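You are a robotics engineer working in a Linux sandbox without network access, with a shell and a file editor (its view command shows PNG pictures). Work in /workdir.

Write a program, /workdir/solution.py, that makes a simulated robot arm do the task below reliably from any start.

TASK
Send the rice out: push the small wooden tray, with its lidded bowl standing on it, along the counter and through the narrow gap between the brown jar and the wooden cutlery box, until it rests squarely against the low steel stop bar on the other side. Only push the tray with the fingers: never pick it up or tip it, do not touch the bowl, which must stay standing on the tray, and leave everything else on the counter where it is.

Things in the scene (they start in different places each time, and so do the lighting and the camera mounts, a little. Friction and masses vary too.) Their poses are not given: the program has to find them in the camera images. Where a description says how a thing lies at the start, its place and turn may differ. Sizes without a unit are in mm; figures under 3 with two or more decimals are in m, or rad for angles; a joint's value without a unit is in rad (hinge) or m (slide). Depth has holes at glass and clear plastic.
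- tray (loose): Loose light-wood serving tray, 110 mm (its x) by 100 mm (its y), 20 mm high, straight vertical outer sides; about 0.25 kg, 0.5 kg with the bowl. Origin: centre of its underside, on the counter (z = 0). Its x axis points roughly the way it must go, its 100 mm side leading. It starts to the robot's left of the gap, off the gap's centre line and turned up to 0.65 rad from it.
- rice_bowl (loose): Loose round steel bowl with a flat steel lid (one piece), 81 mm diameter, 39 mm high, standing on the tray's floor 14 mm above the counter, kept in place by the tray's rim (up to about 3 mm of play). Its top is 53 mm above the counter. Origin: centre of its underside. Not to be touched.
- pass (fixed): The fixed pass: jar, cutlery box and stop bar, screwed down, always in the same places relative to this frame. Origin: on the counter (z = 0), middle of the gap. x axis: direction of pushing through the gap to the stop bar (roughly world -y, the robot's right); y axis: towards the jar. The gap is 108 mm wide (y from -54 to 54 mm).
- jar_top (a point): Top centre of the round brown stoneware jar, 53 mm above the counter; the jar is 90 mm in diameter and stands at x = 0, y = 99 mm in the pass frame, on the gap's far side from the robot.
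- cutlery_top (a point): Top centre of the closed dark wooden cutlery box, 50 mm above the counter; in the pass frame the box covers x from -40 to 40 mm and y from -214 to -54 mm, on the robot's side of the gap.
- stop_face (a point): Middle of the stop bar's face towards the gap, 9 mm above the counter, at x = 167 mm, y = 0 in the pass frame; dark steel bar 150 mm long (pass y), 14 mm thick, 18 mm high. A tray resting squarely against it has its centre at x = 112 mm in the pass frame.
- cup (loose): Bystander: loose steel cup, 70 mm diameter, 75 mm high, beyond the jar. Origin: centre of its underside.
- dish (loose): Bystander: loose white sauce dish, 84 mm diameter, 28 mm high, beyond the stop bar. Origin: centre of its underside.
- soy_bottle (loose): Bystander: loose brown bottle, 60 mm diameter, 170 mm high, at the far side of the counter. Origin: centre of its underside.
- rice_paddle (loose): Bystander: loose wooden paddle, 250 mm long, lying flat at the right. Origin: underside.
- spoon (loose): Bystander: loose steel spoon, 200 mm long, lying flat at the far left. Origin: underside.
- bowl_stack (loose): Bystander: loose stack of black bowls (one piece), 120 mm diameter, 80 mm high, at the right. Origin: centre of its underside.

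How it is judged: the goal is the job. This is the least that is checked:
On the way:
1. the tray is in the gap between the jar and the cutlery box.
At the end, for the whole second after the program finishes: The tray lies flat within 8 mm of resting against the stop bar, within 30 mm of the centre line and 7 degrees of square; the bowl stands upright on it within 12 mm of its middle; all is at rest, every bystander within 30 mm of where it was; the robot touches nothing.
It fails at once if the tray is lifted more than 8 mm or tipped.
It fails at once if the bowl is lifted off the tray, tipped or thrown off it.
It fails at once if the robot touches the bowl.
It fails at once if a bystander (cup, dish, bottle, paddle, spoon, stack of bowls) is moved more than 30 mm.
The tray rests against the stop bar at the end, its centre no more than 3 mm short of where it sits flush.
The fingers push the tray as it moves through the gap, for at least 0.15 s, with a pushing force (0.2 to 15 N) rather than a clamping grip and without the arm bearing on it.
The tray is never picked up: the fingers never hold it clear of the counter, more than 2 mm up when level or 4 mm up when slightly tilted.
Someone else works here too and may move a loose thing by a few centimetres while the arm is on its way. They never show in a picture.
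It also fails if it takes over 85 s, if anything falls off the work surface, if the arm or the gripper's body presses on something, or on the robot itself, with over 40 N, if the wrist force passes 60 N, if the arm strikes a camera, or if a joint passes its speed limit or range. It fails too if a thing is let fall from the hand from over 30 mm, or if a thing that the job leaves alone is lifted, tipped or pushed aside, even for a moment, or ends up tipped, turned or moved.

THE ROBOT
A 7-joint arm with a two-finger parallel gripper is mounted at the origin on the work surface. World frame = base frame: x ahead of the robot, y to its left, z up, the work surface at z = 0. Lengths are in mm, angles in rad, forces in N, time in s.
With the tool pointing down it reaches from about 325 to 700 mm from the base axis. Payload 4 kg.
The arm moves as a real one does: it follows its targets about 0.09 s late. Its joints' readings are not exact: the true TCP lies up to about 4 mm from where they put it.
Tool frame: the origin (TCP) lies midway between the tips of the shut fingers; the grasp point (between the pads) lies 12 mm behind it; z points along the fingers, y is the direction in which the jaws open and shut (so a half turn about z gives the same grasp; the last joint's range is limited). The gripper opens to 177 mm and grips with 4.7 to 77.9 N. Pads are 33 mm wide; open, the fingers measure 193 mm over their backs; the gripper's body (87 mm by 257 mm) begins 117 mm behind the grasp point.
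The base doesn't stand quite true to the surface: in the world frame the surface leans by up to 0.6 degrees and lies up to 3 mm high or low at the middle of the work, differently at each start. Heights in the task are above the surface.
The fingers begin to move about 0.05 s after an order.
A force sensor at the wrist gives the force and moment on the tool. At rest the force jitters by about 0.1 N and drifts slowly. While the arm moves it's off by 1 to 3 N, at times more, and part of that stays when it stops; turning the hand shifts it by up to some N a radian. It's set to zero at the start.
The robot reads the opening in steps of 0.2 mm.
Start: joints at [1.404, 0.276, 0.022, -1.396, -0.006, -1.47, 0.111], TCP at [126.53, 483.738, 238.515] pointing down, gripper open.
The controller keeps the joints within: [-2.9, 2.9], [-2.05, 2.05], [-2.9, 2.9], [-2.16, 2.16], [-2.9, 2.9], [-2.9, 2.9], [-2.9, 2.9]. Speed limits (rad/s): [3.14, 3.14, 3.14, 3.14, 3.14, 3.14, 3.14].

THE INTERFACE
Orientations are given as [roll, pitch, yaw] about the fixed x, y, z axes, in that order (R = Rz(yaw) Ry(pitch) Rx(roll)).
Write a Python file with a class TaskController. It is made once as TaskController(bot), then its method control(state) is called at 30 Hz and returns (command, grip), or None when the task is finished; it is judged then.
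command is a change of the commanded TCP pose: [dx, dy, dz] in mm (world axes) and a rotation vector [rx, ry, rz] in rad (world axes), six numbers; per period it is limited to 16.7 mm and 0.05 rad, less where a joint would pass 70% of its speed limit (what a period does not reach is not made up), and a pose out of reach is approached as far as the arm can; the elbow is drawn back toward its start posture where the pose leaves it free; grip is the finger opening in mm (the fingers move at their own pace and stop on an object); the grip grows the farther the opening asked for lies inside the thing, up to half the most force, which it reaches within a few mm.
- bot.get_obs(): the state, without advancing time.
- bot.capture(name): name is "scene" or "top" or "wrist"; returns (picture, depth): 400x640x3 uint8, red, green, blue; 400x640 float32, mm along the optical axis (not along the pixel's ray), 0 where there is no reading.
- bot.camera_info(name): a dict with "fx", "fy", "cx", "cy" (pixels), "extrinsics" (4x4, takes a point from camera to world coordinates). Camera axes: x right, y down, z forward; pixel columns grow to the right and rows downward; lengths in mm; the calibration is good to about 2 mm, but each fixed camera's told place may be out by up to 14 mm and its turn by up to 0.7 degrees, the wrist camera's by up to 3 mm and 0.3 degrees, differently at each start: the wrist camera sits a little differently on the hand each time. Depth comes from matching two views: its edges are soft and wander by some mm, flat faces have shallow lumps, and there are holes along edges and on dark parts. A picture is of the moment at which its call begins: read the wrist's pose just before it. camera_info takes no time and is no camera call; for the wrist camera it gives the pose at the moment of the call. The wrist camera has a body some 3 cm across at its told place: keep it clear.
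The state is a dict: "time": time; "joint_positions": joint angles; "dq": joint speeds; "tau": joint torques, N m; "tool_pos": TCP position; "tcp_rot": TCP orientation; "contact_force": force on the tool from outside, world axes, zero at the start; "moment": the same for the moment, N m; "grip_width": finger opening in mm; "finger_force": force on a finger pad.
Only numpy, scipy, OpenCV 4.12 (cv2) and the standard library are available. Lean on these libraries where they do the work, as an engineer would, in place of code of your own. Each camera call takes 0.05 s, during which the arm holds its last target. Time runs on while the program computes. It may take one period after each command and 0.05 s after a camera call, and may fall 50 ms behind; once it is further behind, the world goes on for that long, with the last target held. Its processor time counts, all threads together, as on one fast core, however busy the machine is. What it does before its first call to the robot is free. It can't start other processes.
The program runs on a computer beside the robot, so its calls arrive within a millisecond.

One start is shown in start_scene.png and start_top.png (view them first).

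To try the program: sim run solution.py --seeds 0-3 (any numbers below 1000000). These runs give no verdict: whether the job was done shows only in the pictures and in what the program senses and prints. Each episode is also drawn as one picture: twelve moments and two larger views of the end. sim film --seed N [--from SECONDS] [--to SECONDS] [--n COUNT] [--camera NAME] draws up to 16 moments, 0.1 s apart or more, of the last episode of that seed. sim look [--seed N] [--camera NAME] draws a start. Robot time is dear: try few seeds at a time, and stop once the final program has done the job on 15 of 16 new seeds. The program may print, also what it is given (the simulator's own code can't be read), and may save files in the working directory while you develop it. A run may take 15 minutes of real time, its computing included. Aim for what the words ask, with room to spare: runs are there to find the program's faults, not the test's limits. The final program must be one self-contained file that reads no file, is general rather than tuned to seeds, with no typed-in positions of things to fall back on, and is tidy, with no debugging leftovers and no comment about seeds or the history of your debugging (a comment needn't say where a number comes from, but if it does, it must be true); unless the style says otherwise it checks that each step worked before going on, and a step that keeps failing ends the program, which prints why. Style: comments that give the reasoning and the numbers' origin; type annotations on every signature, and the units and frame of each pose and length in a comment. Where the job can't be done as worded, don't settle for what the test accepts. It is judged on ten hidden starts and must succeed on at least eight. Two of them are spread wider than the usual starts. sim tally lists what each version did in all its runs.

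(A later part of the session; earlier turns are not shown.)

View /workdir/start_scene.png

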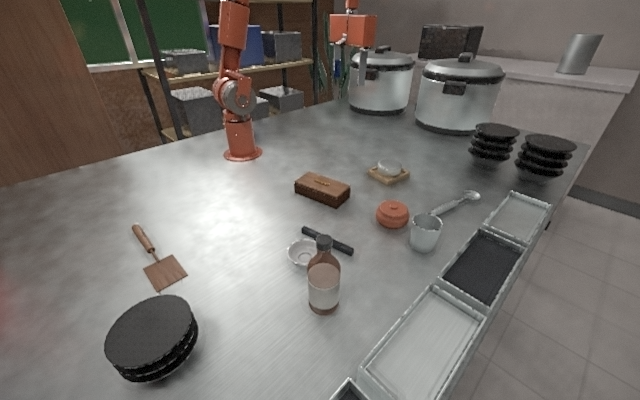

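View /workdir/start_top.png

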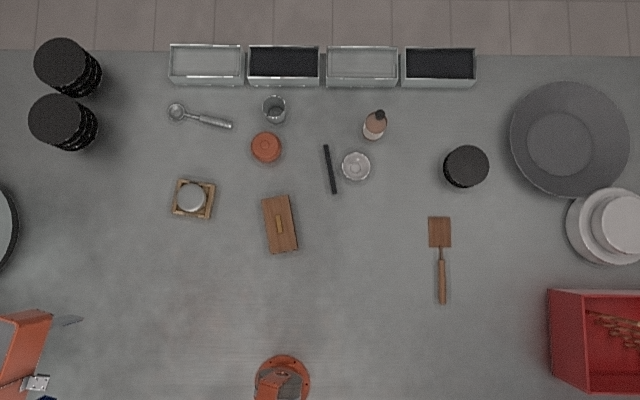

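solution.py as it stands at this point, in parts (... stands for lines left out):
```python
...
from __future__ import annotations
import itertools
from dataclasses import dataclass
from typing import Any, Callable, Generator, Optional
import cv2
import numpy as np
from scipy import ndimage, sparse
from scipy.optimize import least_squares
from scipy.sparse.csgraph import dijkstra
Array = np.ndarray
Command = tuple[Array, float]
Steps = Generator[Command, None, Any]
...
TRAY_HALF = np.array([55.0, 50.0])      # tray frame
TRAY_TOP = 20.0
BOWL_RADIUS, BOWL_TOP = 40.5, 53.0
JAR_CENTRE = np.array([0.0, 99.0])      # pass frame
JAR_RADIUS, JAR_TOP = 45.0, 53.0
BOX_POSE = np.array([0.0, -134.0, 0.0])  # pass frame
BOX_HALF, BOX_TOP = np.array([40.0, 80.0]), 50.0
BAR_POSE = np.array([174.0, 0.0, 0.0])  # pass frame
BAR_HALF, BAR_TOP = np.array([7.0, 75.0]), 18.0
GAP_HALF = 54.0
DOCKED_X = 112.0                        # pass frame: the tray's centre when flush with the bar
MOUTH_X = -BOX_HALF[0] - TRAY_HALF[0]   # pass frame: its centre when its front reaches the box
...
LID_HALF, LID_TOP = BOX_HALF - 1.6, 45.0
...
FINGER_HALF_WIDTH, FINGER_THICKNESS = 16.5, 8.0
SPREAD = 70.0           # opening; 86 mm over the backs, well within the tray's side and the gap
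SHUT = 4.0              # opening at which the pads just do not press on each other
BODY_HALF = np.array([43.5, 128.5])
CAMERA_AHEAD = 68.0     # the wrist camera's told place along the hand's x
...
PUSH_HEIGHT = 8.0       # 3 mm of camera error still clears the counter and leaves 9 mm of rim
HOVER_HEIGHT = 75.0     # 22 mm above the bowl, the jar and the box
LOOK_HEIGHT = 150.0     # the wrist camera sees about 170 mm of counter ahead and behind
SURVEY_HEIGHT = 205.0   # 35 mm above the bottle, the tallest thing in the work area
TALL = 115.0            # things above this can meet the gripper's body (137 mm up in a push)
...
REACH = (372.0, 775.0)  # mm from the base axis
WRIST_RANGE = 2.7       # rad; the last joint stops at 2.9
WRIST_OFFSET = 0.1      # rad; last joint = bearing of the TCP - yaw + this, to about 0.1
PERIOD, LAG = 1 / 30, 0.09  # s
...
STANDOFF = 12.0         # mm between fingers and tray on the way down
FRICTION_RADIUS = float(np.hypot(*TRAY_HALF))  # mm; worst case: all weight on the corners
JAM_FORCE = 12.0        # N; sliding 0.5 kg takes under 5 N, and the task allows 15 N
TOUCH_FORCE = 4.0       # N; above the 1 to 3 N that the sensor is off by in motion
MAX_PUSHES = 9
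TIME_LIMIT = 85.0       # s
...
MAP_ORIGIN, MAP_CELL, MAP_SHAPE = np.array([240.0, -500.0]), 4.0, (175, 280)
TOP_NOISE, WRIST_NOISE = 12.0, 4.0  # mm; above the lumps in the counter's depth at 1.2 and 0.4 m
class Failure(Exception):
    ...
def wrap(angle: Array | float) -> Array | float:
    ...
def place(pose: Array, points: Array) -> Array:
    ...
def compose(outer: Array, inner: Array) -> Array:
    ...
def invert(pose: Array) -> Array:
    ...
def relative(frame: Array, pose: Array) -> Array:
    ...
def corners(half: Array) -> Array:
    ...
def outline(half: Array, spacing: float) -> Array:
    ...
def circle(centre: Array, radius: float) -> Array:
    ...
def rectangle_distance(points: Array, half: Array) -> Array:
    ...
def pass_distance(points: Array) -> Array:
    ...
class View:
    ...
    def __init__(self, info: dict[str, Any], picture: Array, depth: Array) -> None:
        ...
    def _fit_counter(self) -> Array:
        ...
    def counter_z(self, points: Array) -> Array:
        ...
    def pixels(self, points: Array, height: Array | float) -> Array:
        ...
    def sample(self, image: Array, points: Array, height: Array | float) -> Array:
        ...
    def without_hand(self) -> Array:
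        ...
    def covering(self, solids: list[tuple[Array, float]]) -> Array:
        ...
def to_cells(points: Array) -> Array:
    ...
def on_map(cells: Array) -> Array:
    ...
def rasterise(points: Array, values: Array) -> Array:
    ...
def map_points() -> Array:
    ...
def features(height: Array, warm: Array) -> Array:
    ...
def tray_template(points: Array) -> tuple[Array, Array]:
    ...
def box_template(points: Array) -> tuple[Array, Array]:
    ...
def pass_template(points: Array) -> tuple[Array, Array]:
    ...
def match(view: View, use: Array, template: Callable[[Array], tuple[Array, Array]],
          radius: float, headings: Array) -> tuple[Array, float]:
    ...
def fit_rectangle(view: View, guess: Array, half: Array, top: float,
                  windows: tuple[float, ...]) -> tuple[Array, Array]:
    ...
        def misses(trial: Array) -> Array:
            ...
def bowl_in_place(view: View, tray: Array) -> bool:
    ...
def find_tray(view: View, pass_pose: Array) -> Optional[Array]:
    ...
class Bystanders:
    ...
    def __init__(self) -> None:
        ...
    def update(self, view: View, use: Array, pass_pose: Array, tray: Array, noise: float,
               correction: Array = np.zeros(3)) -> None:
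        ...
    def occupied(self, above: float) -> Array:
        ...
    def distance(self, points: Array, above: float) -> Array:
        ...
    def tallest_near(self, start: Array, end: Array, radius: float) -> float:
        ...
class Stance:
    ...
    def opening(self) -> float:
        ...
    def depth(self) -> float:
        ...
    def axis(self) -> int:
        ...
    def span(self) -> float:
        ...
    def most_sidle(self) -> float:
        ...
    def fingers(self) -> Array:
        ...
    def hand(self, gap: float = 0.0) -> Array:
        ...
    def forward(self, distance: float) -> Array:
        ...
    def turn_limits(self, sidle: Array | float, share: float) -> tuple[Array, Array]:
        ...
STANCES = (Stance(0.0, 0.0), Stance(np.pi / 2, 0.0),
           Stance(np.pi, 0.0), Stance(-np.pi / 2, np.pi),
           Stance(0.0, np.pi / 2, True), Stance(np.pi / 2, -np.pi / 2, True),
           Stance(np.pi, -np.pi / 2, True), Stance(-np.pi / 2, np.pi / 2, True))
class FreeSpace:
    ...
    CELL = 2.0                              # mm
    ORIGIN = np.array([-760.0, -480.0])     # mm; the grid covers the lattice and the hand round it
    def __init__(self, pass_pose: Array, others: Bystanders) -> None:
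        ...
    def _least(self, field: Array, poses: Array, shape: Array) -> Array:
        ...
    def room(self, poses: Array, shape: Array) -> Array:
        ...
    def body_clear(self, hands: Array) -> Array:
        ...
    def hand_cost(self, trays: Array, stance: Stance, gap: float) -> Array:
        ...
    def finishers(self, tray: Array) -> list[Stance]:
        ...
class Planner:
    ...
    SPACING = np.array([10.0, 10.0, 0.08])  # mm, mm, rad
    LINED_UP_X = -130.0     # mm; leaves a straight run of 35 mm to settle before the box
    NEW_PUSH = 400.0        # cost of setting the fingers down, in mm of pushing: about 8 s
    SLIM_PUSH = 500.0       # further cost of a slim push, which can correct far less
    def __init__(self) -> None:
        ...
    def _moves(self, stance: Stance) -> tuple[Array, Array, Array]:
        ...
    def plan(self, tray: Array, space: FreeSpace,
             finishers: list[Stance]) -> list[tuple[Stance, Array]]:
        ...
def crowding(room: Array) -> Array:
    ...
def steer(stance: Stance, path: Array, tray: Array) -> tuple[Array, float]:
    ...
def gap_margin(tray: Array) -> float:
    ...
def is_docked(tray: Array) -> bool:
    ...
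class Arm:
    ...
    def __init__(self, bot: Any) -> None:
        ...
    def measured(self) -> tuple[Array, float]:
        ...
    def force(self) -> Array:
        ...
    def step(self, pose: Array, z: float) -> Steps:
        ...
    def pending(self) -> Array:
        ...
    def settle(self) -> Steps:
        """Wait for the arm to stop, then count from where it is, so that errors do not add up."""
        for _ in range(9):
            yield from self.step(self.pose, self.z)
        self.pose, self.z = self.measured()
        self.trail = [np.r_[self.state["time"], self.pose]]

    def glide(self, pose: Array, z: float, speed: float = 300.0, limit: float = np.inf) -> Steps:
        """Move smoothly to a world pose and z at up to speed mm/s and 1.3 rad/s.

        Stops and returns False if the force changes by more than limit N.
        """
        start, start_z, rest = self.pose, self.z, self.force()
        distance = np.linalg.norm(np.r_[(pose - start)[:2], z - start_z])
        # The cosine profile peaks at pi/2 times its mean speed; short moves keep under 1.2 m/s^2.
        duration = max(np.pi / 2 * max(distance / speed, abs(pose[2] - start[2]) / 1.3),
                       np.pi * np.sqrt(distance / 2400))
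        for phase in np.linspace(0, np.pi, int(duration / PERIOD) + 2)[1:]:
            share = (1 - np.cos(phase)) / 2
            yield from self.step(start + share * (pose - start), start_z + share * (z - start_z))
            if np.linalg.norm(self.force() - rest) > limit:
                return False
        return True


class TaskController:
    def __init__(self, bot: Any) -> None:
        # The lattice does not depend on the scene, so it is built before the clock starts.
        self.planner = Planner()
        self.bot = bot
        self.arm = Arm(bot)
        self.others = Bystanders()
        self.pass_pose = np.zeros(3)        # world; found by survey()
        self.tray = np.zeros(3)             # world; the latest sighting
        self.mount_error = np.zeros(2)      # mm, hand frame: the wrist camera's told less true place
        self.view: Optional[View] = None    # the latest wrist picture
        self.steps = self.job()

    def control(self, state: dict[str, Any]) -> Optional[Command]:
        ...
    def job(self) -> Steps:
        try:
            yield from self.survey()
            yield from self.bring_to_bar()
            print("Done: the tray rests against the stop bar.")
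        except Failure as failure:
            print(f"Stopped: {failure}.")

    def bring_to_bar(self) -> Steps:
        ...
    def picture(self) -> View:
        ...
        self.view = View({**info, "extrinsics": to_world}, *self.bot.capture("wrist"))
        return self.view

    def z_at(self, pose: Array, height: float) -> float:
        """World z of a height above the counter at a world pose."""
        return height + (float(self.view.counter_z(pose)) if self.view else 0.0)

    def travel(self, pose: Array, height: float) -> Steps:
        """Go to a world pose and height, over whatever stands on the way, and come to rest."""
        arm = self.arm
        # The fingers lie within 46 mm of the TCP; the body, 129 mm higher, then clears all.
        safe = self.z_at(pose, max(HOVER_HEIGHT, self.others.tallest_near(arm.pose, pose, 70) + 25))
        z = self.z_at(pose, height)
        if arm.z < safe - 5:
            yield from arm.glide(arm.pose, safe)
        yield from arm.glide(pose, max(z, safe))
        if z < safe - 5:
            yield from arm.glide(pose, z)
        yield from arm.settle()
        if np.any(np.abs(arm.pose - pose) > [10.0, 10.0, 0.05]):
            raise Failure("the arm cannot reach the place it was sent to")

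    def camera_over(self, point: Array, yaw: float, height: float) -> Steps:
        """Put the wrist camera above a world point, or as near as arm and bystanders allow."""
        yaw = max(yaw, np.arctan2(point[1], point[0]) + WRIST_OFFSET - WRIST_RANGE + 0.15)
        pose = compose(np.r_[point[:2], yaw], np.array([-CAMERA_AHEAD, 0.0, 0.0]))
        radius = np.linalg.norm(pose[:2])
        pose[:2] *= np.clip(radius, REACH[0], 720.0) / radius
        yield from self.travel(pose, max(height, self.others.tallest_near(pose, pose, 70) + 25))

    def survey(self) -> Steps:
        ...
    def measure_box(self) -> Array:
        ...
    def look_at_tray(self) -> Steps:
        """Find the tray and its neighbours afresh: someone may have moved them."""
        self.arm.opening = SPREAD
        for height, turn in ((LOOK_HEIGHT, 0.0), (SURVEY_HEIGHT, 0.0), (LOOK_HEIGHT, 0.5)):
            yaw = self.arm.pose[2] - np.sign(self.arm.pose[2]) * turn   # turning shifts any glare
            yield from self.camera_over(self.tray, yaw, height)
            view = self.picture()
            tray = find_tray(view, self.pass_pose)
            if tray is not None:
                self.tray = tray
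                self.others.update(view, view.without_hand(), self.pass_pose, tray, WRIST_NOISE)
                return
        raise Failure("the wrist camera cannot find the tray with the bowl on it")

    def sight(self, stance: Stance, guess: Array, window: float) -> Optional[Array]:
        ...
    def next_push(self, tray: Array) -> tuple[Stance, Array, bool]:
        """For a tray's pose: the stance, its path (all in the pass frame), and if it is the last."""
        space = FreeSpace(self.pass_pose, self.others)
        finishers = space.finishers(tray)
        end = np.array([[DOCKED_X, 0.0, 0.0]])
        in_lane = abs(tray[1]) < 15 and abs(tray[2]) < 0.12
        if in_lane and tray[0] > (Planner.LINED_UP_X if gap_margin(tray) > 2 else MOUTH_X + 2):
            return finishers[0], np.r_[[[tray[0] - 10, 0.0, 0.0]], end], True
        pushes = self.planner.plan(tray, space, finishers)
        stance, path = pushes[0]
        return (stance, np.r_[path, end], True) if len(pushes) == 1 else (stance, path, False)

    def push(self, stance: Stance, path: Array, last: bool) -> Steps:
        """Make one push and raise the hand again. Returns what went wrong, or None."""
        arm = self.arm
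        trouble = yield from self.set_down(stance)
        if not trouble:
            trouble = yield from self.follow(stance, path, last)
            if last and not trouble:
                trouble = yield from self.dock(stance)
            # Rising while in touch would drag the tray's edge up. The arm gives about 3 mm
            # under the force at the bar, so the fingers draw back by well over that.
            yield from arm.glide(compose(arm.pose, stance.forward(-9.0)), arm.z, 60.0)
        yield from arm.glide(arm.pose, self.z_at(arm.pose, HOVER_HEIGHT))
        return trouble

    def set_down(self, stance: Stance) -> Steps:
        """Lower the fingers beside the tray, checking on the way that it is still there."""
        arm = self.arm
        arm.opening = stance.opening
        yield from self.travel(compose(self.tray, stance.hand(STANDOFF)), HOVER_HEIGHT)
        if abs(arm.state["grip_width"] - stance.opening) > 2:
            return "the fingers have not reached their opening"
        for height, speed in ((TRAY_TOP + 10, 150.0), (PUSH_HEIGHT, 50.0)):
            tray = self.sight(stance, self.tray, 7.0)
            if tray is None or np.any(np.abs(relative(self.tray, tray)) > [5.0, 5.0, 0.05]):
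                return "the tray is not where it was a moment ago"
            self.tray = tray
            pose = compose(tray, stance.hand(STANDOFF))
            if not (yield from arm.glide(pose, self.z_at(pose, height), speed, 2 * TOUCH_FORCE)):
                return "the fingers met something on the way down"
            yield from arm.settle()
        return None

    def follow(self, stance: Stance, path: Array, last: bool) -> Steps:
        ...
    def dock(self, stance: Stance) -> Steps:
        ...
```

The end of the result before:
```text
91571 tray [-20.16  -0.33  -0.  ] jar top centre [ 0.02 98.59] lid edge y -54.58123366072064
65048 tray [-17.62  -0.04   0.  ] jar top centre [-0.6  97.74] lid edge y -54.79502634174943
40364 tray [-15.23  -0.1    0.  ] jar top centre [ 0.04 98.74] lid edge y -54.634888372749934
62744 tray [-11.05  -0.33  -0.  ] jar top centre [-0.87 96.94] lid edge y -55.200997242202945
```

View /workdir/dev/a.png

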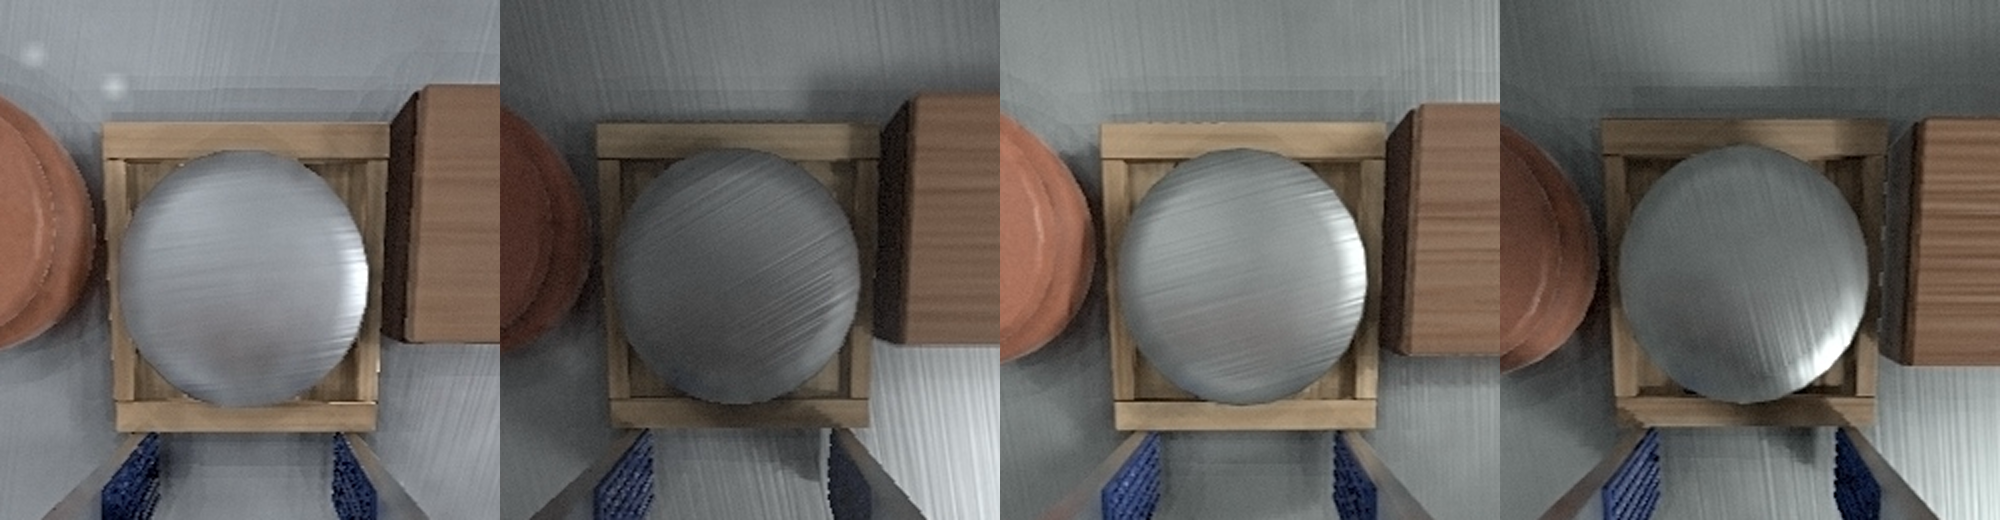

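```bash
cd /workdir; python3 - <<'E'
s=open('solution.py').read()
def rep(a,b,n=1):
    global s
    assert s.count(a)==n,(s.count(a),a)
    s=s.replace(a,b)
rep('''    def travel(self''','''    def clear_height(self, start: Array, end: Array) -> float:
        """The height, mm, at which the hand clears everything between two world poses."""
        # The fingers lie within 46 mm of the TCP; the body, 129 mm higher, then clears all.
        return max(HOVER_HEIGHT, self.others.tallest_near(start, end, 70.0) + 25.0)

    def travel(self''')
rep('''        # The fingers lie within 46 mm of the TCP; the body, 129 mm higher, then clears all.
        safe = self.z_at(pose, max(HOVER_HEIGHT, self.others.tallest_near(arm.pose, pose, 70) + 25))
        z = self.z_at(pose, height)
''','''        safe, z = self.z_at(pose, self.clear_height(arm.pose, pose)), self.z_at(pose, height)
''')
rep("max(height, self.others.tallest_near(pose, pose, 70) + 25))","max(height, self.clear_height(pose, pose)))")
rep("arm.glide(arm.pose, self.z_at(arm.pose, HOVER_HEIGHT))","arm.glide(arm.pose, self.z_at(arm.pose, self.clear_height(arm.pose, arm.pose)))")
rep('''        arm.opening = stance.opening
''','''        yield from arm.open_to(stance.opening)
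''')
rep('''        if abs(arm.state["grip_width"] - stance.opening) > 2:
            return "the fingers have not reached their opening"
''','')
rep("        self.arm.opening = SPREAD\n","        yield from self.arm.open_to(SPREAD)\n")
rep('''    def glide(self''','''    def open_to(self, opening: float) -> Steps:
        """Set the fingers' opening, mm, and wait up to 3 s for them to get there."""
        self.opening = opening
        for _ in range(int(3.0 / PERIOD)):
            if abs(self.state["grip_width"] - opening) < 2:
                return
            yield from self.step(self.pose, self.z)
        raise Failure("the fingers do not reach the opening asked for")

    def glide(self''')
rep('''            print("Done: the tray rests against the stop bar.")
''','''            x, y, heading = relative(self.pass_pose, self.tray)
            print(f"Done: the tray rests against the stop bar at x = {x:.1f} mm, y = {y:.1f} mm "
                  f"in the pass frame, {abs(np.degrees(heading)):.1f} degrees from square.")
''')
rep("""        self.mount_error = np.zeros(2)      # mm, hand frame: the wrist camera's told less true place""","""        self.mount_error = np.zeros(2)      # mm, hand frame: wrist camera's told less true place""")
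rep('''"""For a tray's pose: the stance, its path (all in the pass frame), and if it is the last."""''','''"""The next push for a tray's pose: stance, path (pass frame), and whether it docks."""''')
rep('''        in_lane = abs''','''        # A tray that is already past the lining-up point just goes on, if it fits the gap.
        in_lane = abs''')
open('solution.py','w').write(s)
E
cat > dev/force.py <<'E'
_fin=FreeSpace.finishers
FreeSpace.finishers=lambda s,t:_fin(s,t)[-1:]
_np=TaskController.next_push
def np2(s,t):
    r=_np(s,t)
    if not hasattr(s,'did'): s.did=1; s.tray=compose(s.tray,np.array([-18.,22.,.1]))
    return r
TaskController.next_push=np2
E
cat solution.py dev/head.py dev/force.py > dev/logged.py; sim run dev/logged.py --seeds 9,6; awk 'length>100' solution.py
```

```text
seed 9: ran (38.91 s, 3.32 s of it while the program computed)
  peaks (forces smoothed over 0.04 s; joint_speed as a share of its limit): {'wrist_N': 6.62, 'joint_speed': 0.45}
  printed:
       match 0.27   match 0.24   match 0.20 4.2 pass [572.53 -24.01] -1.3675 [1.   1.   0.75 1.  ] [0. 0.]
     6.4 pass [569.22 -23.26] -1.3689 [1. 1. 1. 1.] [0. 0.]
     6.5 pass [571.38 -22.11] -1.3682 [1.   1.   1.   0.96] [ 0.8  -2.36]
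     7.6 pass [572.05 -20.7 ] -1.3676 [1.   1.   0.88 1.  ] [ 0.8  -2.36]
       match 0.179.2 look [-152.56   67.7     0.2 ] moved [5.5  2.01 0.  ] [1. 1. 1. 1.] [1. 0. 0. 0.]
       PUSH 3 [-150.     70.      0.24] -> [-150.    0.    0.] False
       12.7 sight None [0. 0. 0. 0.]
    Push broken off: the tray is not where it was a moment ago.
       match 0.1814.0 look [-151.98   67.55    0.2 ] moved [ 16.22 -24.    -0.1 ] [1.   1.   1.   0.88] [0.08 0.25 0.21 0.21]
       PUSH 3 [-150.     70.      0.24] -> [-150.    0.    0.] False
       16.0 sight [ 0.01 -0.25  0.01] [0.   0.88 0.04 0.  ]
       16.8 sight [ 0.    0.45 -0.01] [0.   0.75 0.   0.  ]
    20.2 followed F med 1.1 max 2.2 blind 0 / 8 inhand min [ 0.9  -0.34 -0.  ] max [1.37 0.4  0.01] end [-150.02    3.56    0.02]
       match 0.1722.2 look [-149.85    1.07    0.  ] moved [ 0.12 -2.5  -0.02] [1. 1. 1. 1.] [0.33 0.12 0.   0.21]
       PUSH 4 [-150.    0.    0.] -> [-150.    0.    0.] True
       24.6 sight [-1.   -0.06 -0.  ] [1.   1.   0.42 0.17]
       25.5 sight [-0.3  -0.44  0.  ] [0.96 1.   0.5  0.04]
    34.0 followed F med 0.8 max 4.0 blind 0 / 28 inhand min [-0.89 -1.1  -0.  ] max [-0.26  0.06  0.01] end [101.65  -0.1   -0.  ]
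       gap y -0.7 0.5 th 0.01
    35.0 dock 32 [1.1 1.  1.2 1.4 1.3 1.1 1.  0.9 2.2 2.4 3.1 3.5 4.  4.8]
       match 0.2037.3 look [112.95  -0.26  -0.  ] moved [11.3  -0.15 -0.  ] [0. 1. 1. 1.] [0.   0.   0.   0.96]
    Done: the tray rests against the stop bar at x = 113.0 mm, y = -0.3 mm in the pass frame, 0.1 degrees from square.
    tag 79293
seed 6: ran (42.89 s, 3.73 s of it while the program computed)
  peaks (forces smoothed over 0.04 s; joint_speed as a share of its limit): {'wrist_N': 6.06, 'joint_speed': 0.46}
  printed:
       match 0.23   match 0.21   match 0.30 4.6 pass [ 507.02 -159.08] -1.5826 [1.   1.   0.75 1.  ] [0. 0.]
     6.9 pass [ 506.49 -157.36] -1.5840 [1. 1. 1. 1.] [0. 0.]
     6.9 pass [ 507.71 -158.22] -1.5850 [1. 1. 1. 1.] [-0.67 -1.22]
     8.0 pass [ 508.42 -157.69] -1.5832 [1.   1.   0.88 1.  ] [-0.67 -1.22]
       match 0.1710.2 look [-317.    -50.83    0.1 ] moved [ 2.55 -2.71  0.1 ] [1. 1. 1. 1.] [0.04 0.12 0.04 0.12]
       PUSH 1 [-320.    -50.      0.08] -> [-320.    0.    0.] False
       13.7 sight None [0. 0. 0. 0.]
    Push broken off: the tray is not where it was a moment ago.
       match 0.1814.7 look [-316.45  -50.64    0.09] moved [ 16.29 -23.6   -0.1 ] [1.   1.   1.   0.92] [0.17 0.17 0.21 0.21]
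       PUSH 1 [-320.    -50.      0.08] -> [-320.    0.    0.] False
       16.6 sight [-0.69  0.11  0.  ] [1. 1. 1. 1.]
       17.5 sight [-0.43  0.12  0.  ] [1. 1. 1. 1.]
    20.6 followed F med 1.3 max 3.0 blind 0 / 7 inhand min [-0.62  0.27 -0.  ] max [0.11 0.52 0.  ] end [-319.32   -1.89   -0.01]
       match 0.1622.3 look [-318.53   -0.81   -0.  ] moved [0.78 1.09 0.  ] [1. 1. 1. 1.] [0.25 0.17 0.17 0.17]
       PUSH 4 [-320.    0.    0.] -> [-170.    0.    0.] True
       24.8 sight [-0.47 -0.06 -0.  ] [1.   1.   0.54 0.29]
       25.7 sight [-0.25 -0.06  0.  ] [0.83 1.   0.5  0.04]
    38.0 followed F med 1.9 max 4.7 blind 0 / 44 inhand min [-0.08 -0.17 -0.  ] max [0.66 0.22 0.01] end [104.31  -0.05  -0.01]
       gap y -0.6 0.7 th 0.007
    39.0 dock 29 [1.7 1.5 1.6 1.5 1.5 1.5 1.3 1.4 2.2 2.8 3.1 3.7 4.3 4.9]
       match 0.2141.3 look [112.24  -0.29  -0.  ] moved [ 7.93 -0.19  0.  ] [0. 1. 1. 1.] [0.   0.   0.   0.96]
    Done: the tray rests against the stop bar at x = 112.2 mm, y = -0.3 mm in the pass frame, 0.1 degrees from square.
    tag 97885
seed 6 drawn, picture: /workdir/pics/film_33_6.png
seed 9 drawn, picture: /workdir/pics/film_33_9.png
2 run
```

```bash
cd /workdir; sim run solution.py --seeds 1000-1007 | grep -v printed
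```

```text
seed 1000: ran (36.08 s, 2.94 s of it while the program computed)
  peaks (forces smoothed over 0.04 s; joint_speed as a share of its limit): {'wrist_N': 6.33, 'joint_speed': 0.43}
    Done: the tray rests against the stop bar at x = 113.0 mm, y = -0.9 mm in the pass frame, 0.2 degrees from square.
seed 1001: ran (39.22 s, 3.02 s of it while the program computed)
  peaks (forces smoothed over 0.04 s; joint_speed as a share of its limit): {'wrist_N': 6.53, 'joint_speed': 0.46}
    Done: the tray rests against the stop bar at x = 112.2 mm, y = -1.5 mm in the pass frame, 0.0 degrees from square.
seed 1002: ran (38.08 s, 2.71 s of it while the program computed)
  peaks (forces smoothed over 0.04 s; joint_speed as a share of its limit): {'wrist_N': 6.42, 'joint_speed': 0.45}
    Done: the tray rests against the stop bar at x = 111.7 mm, y = -0.6 mm in the pass frame, 0.0 degrees from square.
seed 1003: ran (40.98 s, 2.89 s of it while the program computed)
  peaks (forces smoothed over 0.04 s; joint_speed as a share of its limit): {'wrist_N': 7.62, 'joint_speed': 0.47}
    Done: the tray rests against the stop bar at x = 112.7 mm, y = -0.9 mm in the pass frame, 0.2 degrees from square.
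seed 1004: ran (28.72 s, 1.78 s of it while the program computed)
  peaks (forces smoothed over 0.04 s; joint_speed as a share of its limit): {'wrist_N': 7.19, 'joint_speed': 0.45}
    Done: the tray rests against the stop bar at x = 112.0 mm, y = -1.0 mm in the pass frame, 0.3 degrees from square.
seed 1005: ran (38.43 s, 3.08 s of it while the program computed)
  peaks (forces smoothed over 0.04 s; joint_speed as a share of its limit): {'wrist_N': 7.03, 'joint_speed': 0.47}
    Done: the tray rests against the stop bar at x = 112.6 mm, y = -0.9 mm in the pass frame, 0.1 degrees from square.
seed 1006: ran (35.06 s, 2.91 s of it while the program computed)
  peaks (forces smoothed over 0.04 s; joint_speed as a share of its limit): {'wrist_N': 5.78, 'joint_speed': 0.43}
    Done: the tray rests against the stop bar at x = 112.1 mm, y = -0.8 mm in the pass frame, 0.0 degrees from square.
seed 1007: ran (37.07 s, 2.93 s of it while the program computed)
  peaks (forces smoothed over 0.04 s; joint_speed as a share of its limit): {'wrist_N': 6.49, 'joint_speed': 0.43}
    Done: the tray rests against the stop bar at x = 112.1 mm, y = -0.8 mm in the pass frame, 0.0 degrees from square.
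seed 1000 drawn, picture: /workdir/pics/film_41_1000.png
seed 1001 drawn, picture: /workdir/pics/film_41_1001.png
seed 1002 drawn, picture: /workdir/pics/film_41_1002.png
seed 1003 drawn, picture: /workdir/pics/film_41_1003.png
seed 1004 drawn, picture: /workdir/pics/film_41_1004.png
seed 1005 drawn, picture: /workdir/pics/film_41_1005.png
seed 1006 drawn, picture: /workdir/pics/film_41_1006.png
seed 1007 drawn, picture: /workdir/pics/film_41_1007.png
8 run
```

```bash
cd /workdir; sim run solution.py --seeds 1008-1015 | grep -v -e printed -e drawn; ls pics | grep _10
```

```text
seed 1008: ran (41.91 s, 3.04 s of it while the program computed)
  peaks (forces smoothed over 0.04 s; joint_speed as a share of its limit): {'wrist_N': 6.03, 'joint_speed': 0.46}
    Done: the tray rests against the stop bar at x = 112.8 mm, y = -0.8 mm in the pass frame, 0.0 degrees from square.
seed 1009: ran (30.58 s, 1.63 s of it while the program computed)
  peaks (forces smoothed over 0.04 s; joint_speed as a share of its limit): {'wrist_N': 5.88, 'joint_speed': 0.44}
    Done: the tray rests against the stop bar at x = 112.0 mm, y = -1.1 mm in the pass frame, 0.1 degrees from square.
seed 1010: ran (36.88 s, 2.73 s of it while the program computed)
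  peaks (forces smoothed over 0.04 s; joint_speed as a share of its limit): {'wrist_N': 6.75, 'joint_speed': 0.45}
    Done: the tray rests against the stop bar at x = 112.8 mm, y = -0.8 mm in the pass frame, 0.0 degrees from square.
seed 1011: ran (39.23 s, 2.66 s of it while the program computed)
  peaks (forces smoothed over 0.04 s; joint_speed as a share of its limit): {'wrist_N': 6.64, 'joint_speed': 0.43}
    Done: the tray rests against the stop bar at x = 112.5 mm, y = -1.2 mm in the pass frame, 0.1 degrees from square.
seed 1012: ran (38.62 s, 3.0 s of it while the program computed)
  peaks (forces smoothed over 0.04 s; joint_speed as a share of its limit): {'wrist_N': 7.04, 'joint_speed': 0.45}
    Done: the tray rests against the stop bar at x = 112.8 mm, y = -0.8 mm in the pass frame, 0.1 degrees from square.
seed 1013: ran (31.22 s, 1.7 s of it while the program computed)
  peaks (forces smoothed over 0.04 s; joint_speed as a share of its limit): {'wrist_N': 6.85, 'joint_speed': 0.44}
    Done: the tray rests against the stop bar at x = 112.2 mm, y = -1.6 mm in the pass frame, 0.1 degrees from square.
seed 1014: ran (29.63 s, 1.55 s of it while the program computed)
  peaks (forces smoothed over 0.04 s; joint_speed as a share of its limit): {'wrist_N': 7.62, 'joint_speed': 0.45}
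    Done: the tray rests against the stop bar at x = 112.5 mm, y = -0.5 mm in the pass frame, 0.0 degrees from square.
seed 1015: ran (40.98 s, 2.76 s of it while the program computed)
  peaks (forces smoothed over 0.04 s; joint_speed as a share of its limit): {'wrist_N': 6.0, 'joint_speed': 0.43}
    Done: the tray rests against the stop bar at x = 111.8 mm, y = -0.6 mm in the pass frame, 0.1 degrees from square.
8 run
film_41_1000.png
film_41_1001.png
film_41_1002.png
film_41_1003.png
film_41_1004.png
film_41_1005.png
film_41_1006.png
film_41_1007.png
film_49_1008.png
film_49_1009.png
film_49_1010.png
film_49_1011.png
film_49_1012.png
film_49_1013.png
film_49_1014.png
film_49_1015.png
look_10.png
```

```bash
cd /workdir; cat > dev/t8.py <<'E'
import cv2,glob,subprocess,numpy as np
A=[];B=[]
for s in range(1000,1016):
    f=cv2.imread(glob.glob(f'pics/film_*_{s}.png')[0]);w=f[675:,:600];t=f[675:,600:]
    A.append(cv2.resize(w[:300],(480,240)))
    p=subprocess.run(['sim','look','--seed',str(s),'--camera','top'],capture_output=True,text=True).stdout.split()[-1]
    l=cv2.imread(p)
    # the film panel is the same camera at another size: align by features
    o=cv2.SIFT_create();k1,d1=o.detectAndCompute(l,None);k2,d2=o.detectAndCompute(t,None)
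    m=[a for a,b in cv2.BFMatcher().knnMatch(d2,d1,k=2) if a.distance<.7*b.distance]
    M,_=cv2.estimateAffine2D(np.float32([k2[a.queryIdx].pt for a in m]),np.float32([k1[a.trainIdx].pt for a in m]),ransacReprojThreshold=1)
    e=cv2.cvtColor(cv2.warpAffine(t,M,(640,400)),6);g=cv2.cvtColor(l,6)
    B.append(cv2.resize(np.dstack([e,e,g])[50:320,100:520],(480,309)))
for n,X in(('a',A),('b',B)):cv2.imwrite(f'dev/{n}.png',np.vstack([np.hstack(X[i:i+4]) for i in range(0,16,4)]))
E
python3 dev/t8.py; sim tally
```

View /workdir/dev/a.png

View /workdir/dev/b.png

```text
version 1, dev/probe.py: 4 runs, on seeds 0-3; peak wrist force 1 N, highest fall 0 mm, largest shift of a thing to be left alone 0 mm
version 2, dev/probe2.py: 1 runs, on seeds 1; peak wrist force 2 N, highest fall 0 mm, largest shift of a thing to be left alone 0 mm
version 3, dev/probe.py: 12 runs, on seeds 0-1,4-9,12,15,22,27; peak wrist force 1 N, highest fall 0 mm, largest shift of a thing to be left alone 0 mm
version 4, dev/logged.py: 1 runs, on seeds 1; peak wrist force 1 N, highest fall 0 mm, largest shift of a thing to be left alone 0 mm
version 5, dev/logged.py: 6 runs, on seeds 0-1,5,8,22,27; peak wrist force 7 N, highest fall 0 mm, largest shift of a thing to be left alone 0 mm
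version 6, dev/logged.py: 4 runs, on seeds 4,8,12,15; peak wrist force 6 N, highest fall 0 mm, largest shift of a thing to be left alone 0 mm
version 7, dev/logged.py: 3 runs, on seeds 7-8,15; peak wrist force 7 N, highest fall 0 mm, largest shift of a thing to be left alone 0 mm
version 8, dev/logged.py: 2 runs, on seeds 6,9; peak wrist force 7 N, highest fall 0 mm, largest shift of a thing to be left alone 0 mm
version 9, solution.py as it stands: 16 runs, on seeds 1000-1015; peak wrist force 8 N, highest fall 0 mm, largest shift of a thing to be left alone 0 mm
```

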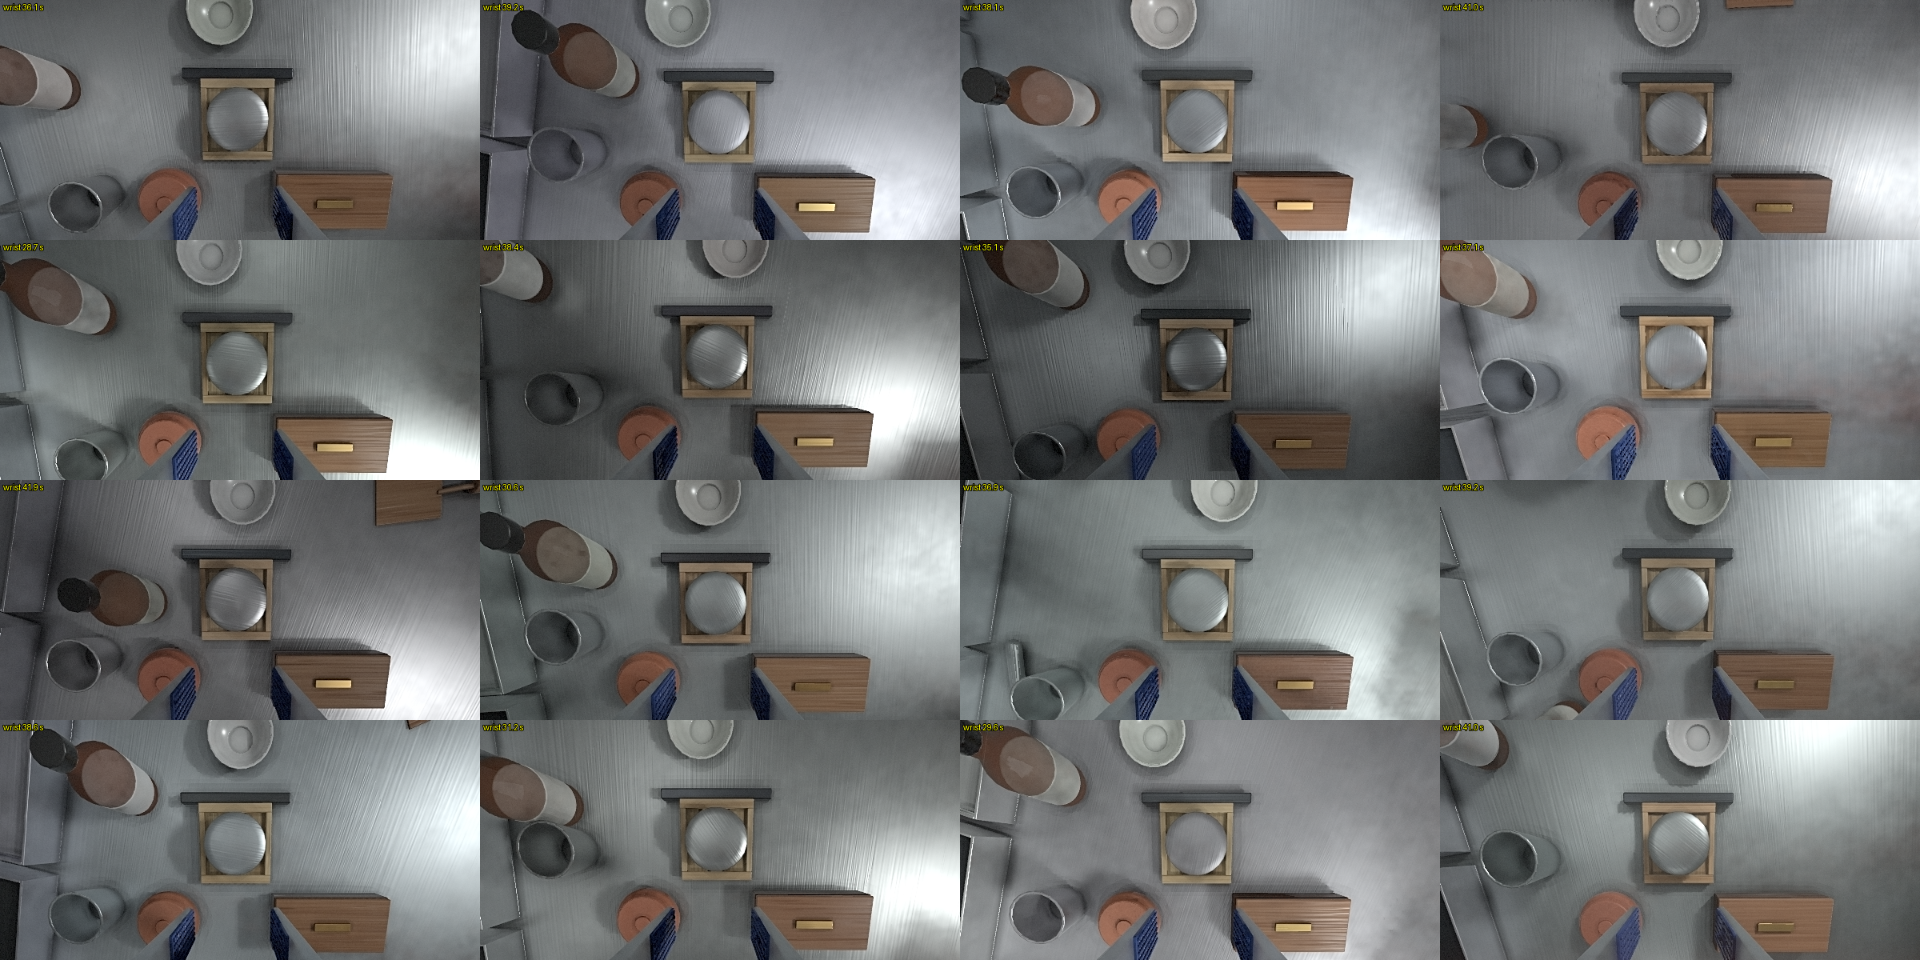

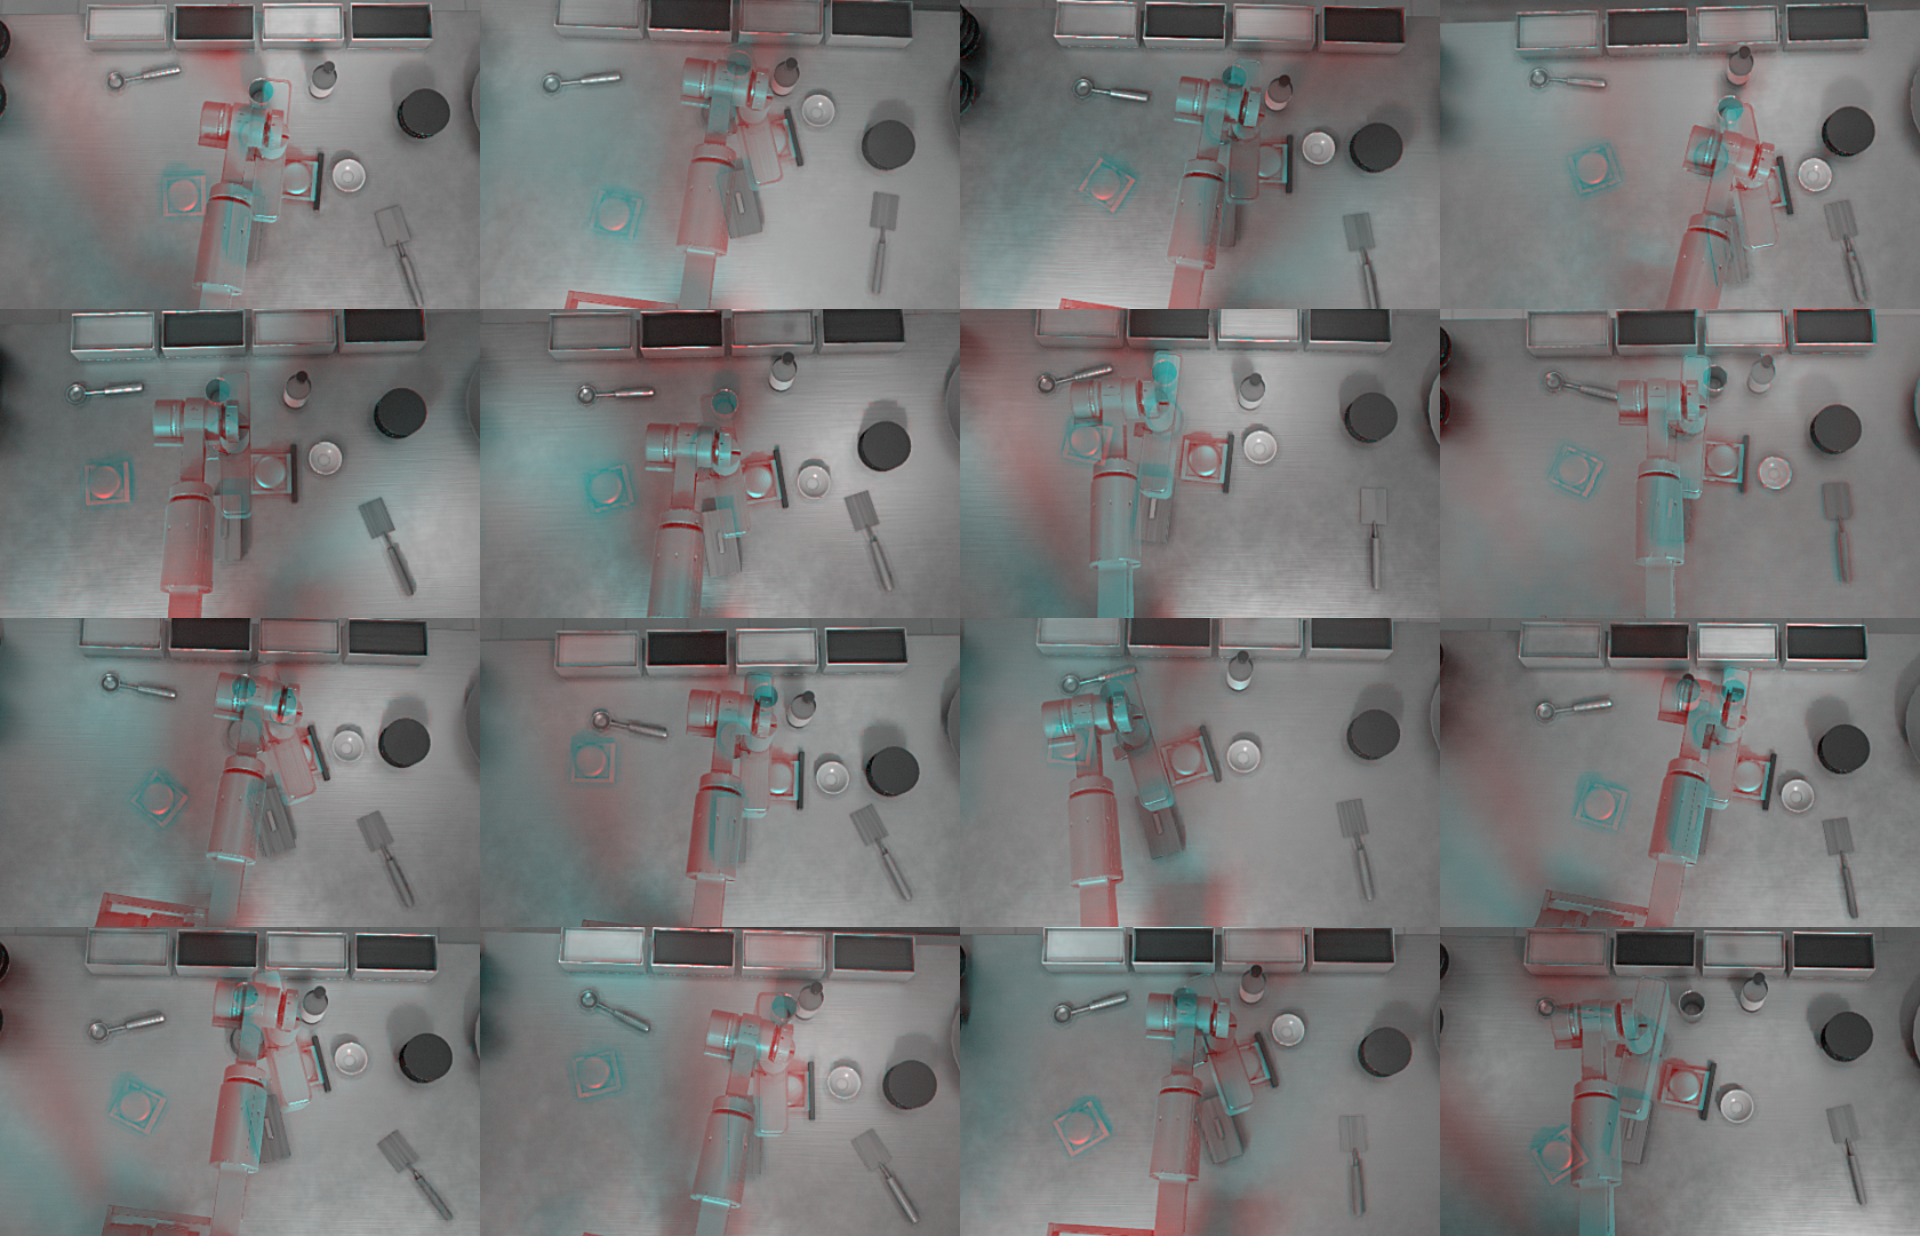

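```bash
cd /workdir; sed -n 1,75p solution.py; grep -n -i -E "seed|debug|open\(|pickle" solution.py; python3 - <<'E'
import ast,re
s=open('solution.py').read();t=ast.parse(s)
for f in ast.walk(t):
    if isinstance(f,ast.FunctionDef):
        if f.returns is None or any(a.annotation is None and a.arg!='self' for a in f.args.args):print('untyped',f.name)
        if len(re.findall(r'\b'+f.name+r'\b',s))<2:print('unused',f.name)
print([n for n in set(re.findall(r'\b[A-Z_]{3,}\b',s)) if len(re.findall(r'\b'+n+r'\b',s))<2], len(s.splitlines()))
E
```

```text
"""Push the tray, bowl and all, through the gap of the pass and up to the stop bar.

The two fingers, held apart, push on one side of the tray. Such a two-point push carries the
tray as if it were fixed to the hand, provided that it turns and sidles only gently. A shortest
path search strings together gentle pushes on any of the four sides until the tray is lined up
with the gap; the wrist camera steers each push, and the wrist force tells when the bar is met.
Where there is no room for the spread fingers, they are shut and push with a finger's flat back.

Units are mm, rad, N and s. A pose is [x, y, heading] in the plane of the counter. Frames: world
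(the robot's base), pass and tray (as in the task), hand (at the TCP, x towards the wrist camera).
A height is measured from the counter; z is in the world frame.
"""
from __future__ import annotations

import itertools
from dataclasses import dataclass
from typing import Any, Callable, Generator, Optional

import cv2
import numpy as np
from scipy import ndimage, sparse
from scipy.optimize import least_squares
from scipy.sparse.csgraph import dijkstra

Array = np.ndarray
Command = tuple[Array, float]
Steps = Generator[Command, None, Any]

# Sizes from the task, mm.
TRAY_HALF = np.array([55.0, 50.0])      # tray frame
TRAY_TOP = 20.0
BOWL_RADIUS, BOWL_TOP = 40.5, 53.0
JAR_CENTRE = np.array([0.0, 99.0])      # pass frame
JAR_RADIUS, JAR_TOP = 45.0, 53.0
BOX_POSE = np.array([0.0, -134.0, 0.0])  # pass frame
BOX_HALF, BOX_TOP = np.array([40.0, 80.0]), 50.0
BAR_POSE = np.array([174.0, 0.0, 0.0])  # pass frame
BAR_HALF, BAR_TOP = np.array([7.0, 75.0]), 18.0
GAP_HALF = 54.0
DOCKED_X = 112.0                        # pass frame: the tray's centre when flush with the bar
MOUTH_X = -BOX_HALF[0] - TRAY_HALF[0]   # pass frame: its centre when its front reaches the box

# The box's lid as measured in wrist pictures, mm: it lies 5 mm below the handle, and its
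# outline shows 1.6 mm inside the box's size all round.
LID_HALF, LID_TOP = BOX_HALF - 1.6, 45.0

# The hand, mm in the hand frame.
FINGER_HALF_WIDTH, FINGER_THICKNESS = 16.5, 8.0
SPREAD = 70.0           # opening; 86 mm over the backs, well within the tray's side and the gap
SHUT = 4.0              # opening at which the pads just do not press on each other
BODY_HALF = np.array([43.5, 128.5])
CAMERA_AHEAD = 68.0     # the wrist camera's told place along the hand's x

# Heights of the TCP, mm.
PUSH_HEIGHT = 8.0       # 3 mm of camera error still clears the counter and leaves 9 mm of rim
HOVER_HEIGHT = 75.0     # 22 mm above the bowl, the jar and the box
LOOK_HEIGHT = 150.0     # the wrist camera sees about 170 mm of counter ahead and behind
SURVEY_HEIGHT = 205.0   # 35 mm above the bottle, the tallest thing in the work area
TALL = 115.0            # things above this can meet the gripper's body (137 mm up in a push)

# The arm. A fit to logged joint angles puts the reach at pushing height at 361 to 809 mm.
REACH = (372.0, 775.0)  # mm from the base axis
WRIST_RANGE = 2.7       # rad; the last joint stops at 2.9
WRIST_OFFSET = 0.1      # rad; last joint = bearing of the TCP - yaw + this, to about 0.1
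PERIOD, LAG = 1 / 30, 0.09  # s

# Pushing.
STANDOFF = 12.0         # mm between fingers and tray on the way down
FRICTION_RADIUS = float(np.hypot(*TRAY_HALF))  # mm; worst case: all weight on the corners
JAM_FORCE = 12.0        # N; sliding 0.5 kg takes under 5 N, and the task allows 15 N
TOUCH_FORCE = 4.0       # N; above the 1 to 3 N that the sensor is off by in motion
MAX_PUSHES = 9
TIME_LIMIT = 85.0       # s

# The height map: world x and y of its first cell (mm), its cell (mm) and its size (cells).
unused control
['TM_SQDIFF', 'BORDER_CONSTANT', 'INTER_LINEAR', 'DIST_MASK_PRECISE'] 972
```

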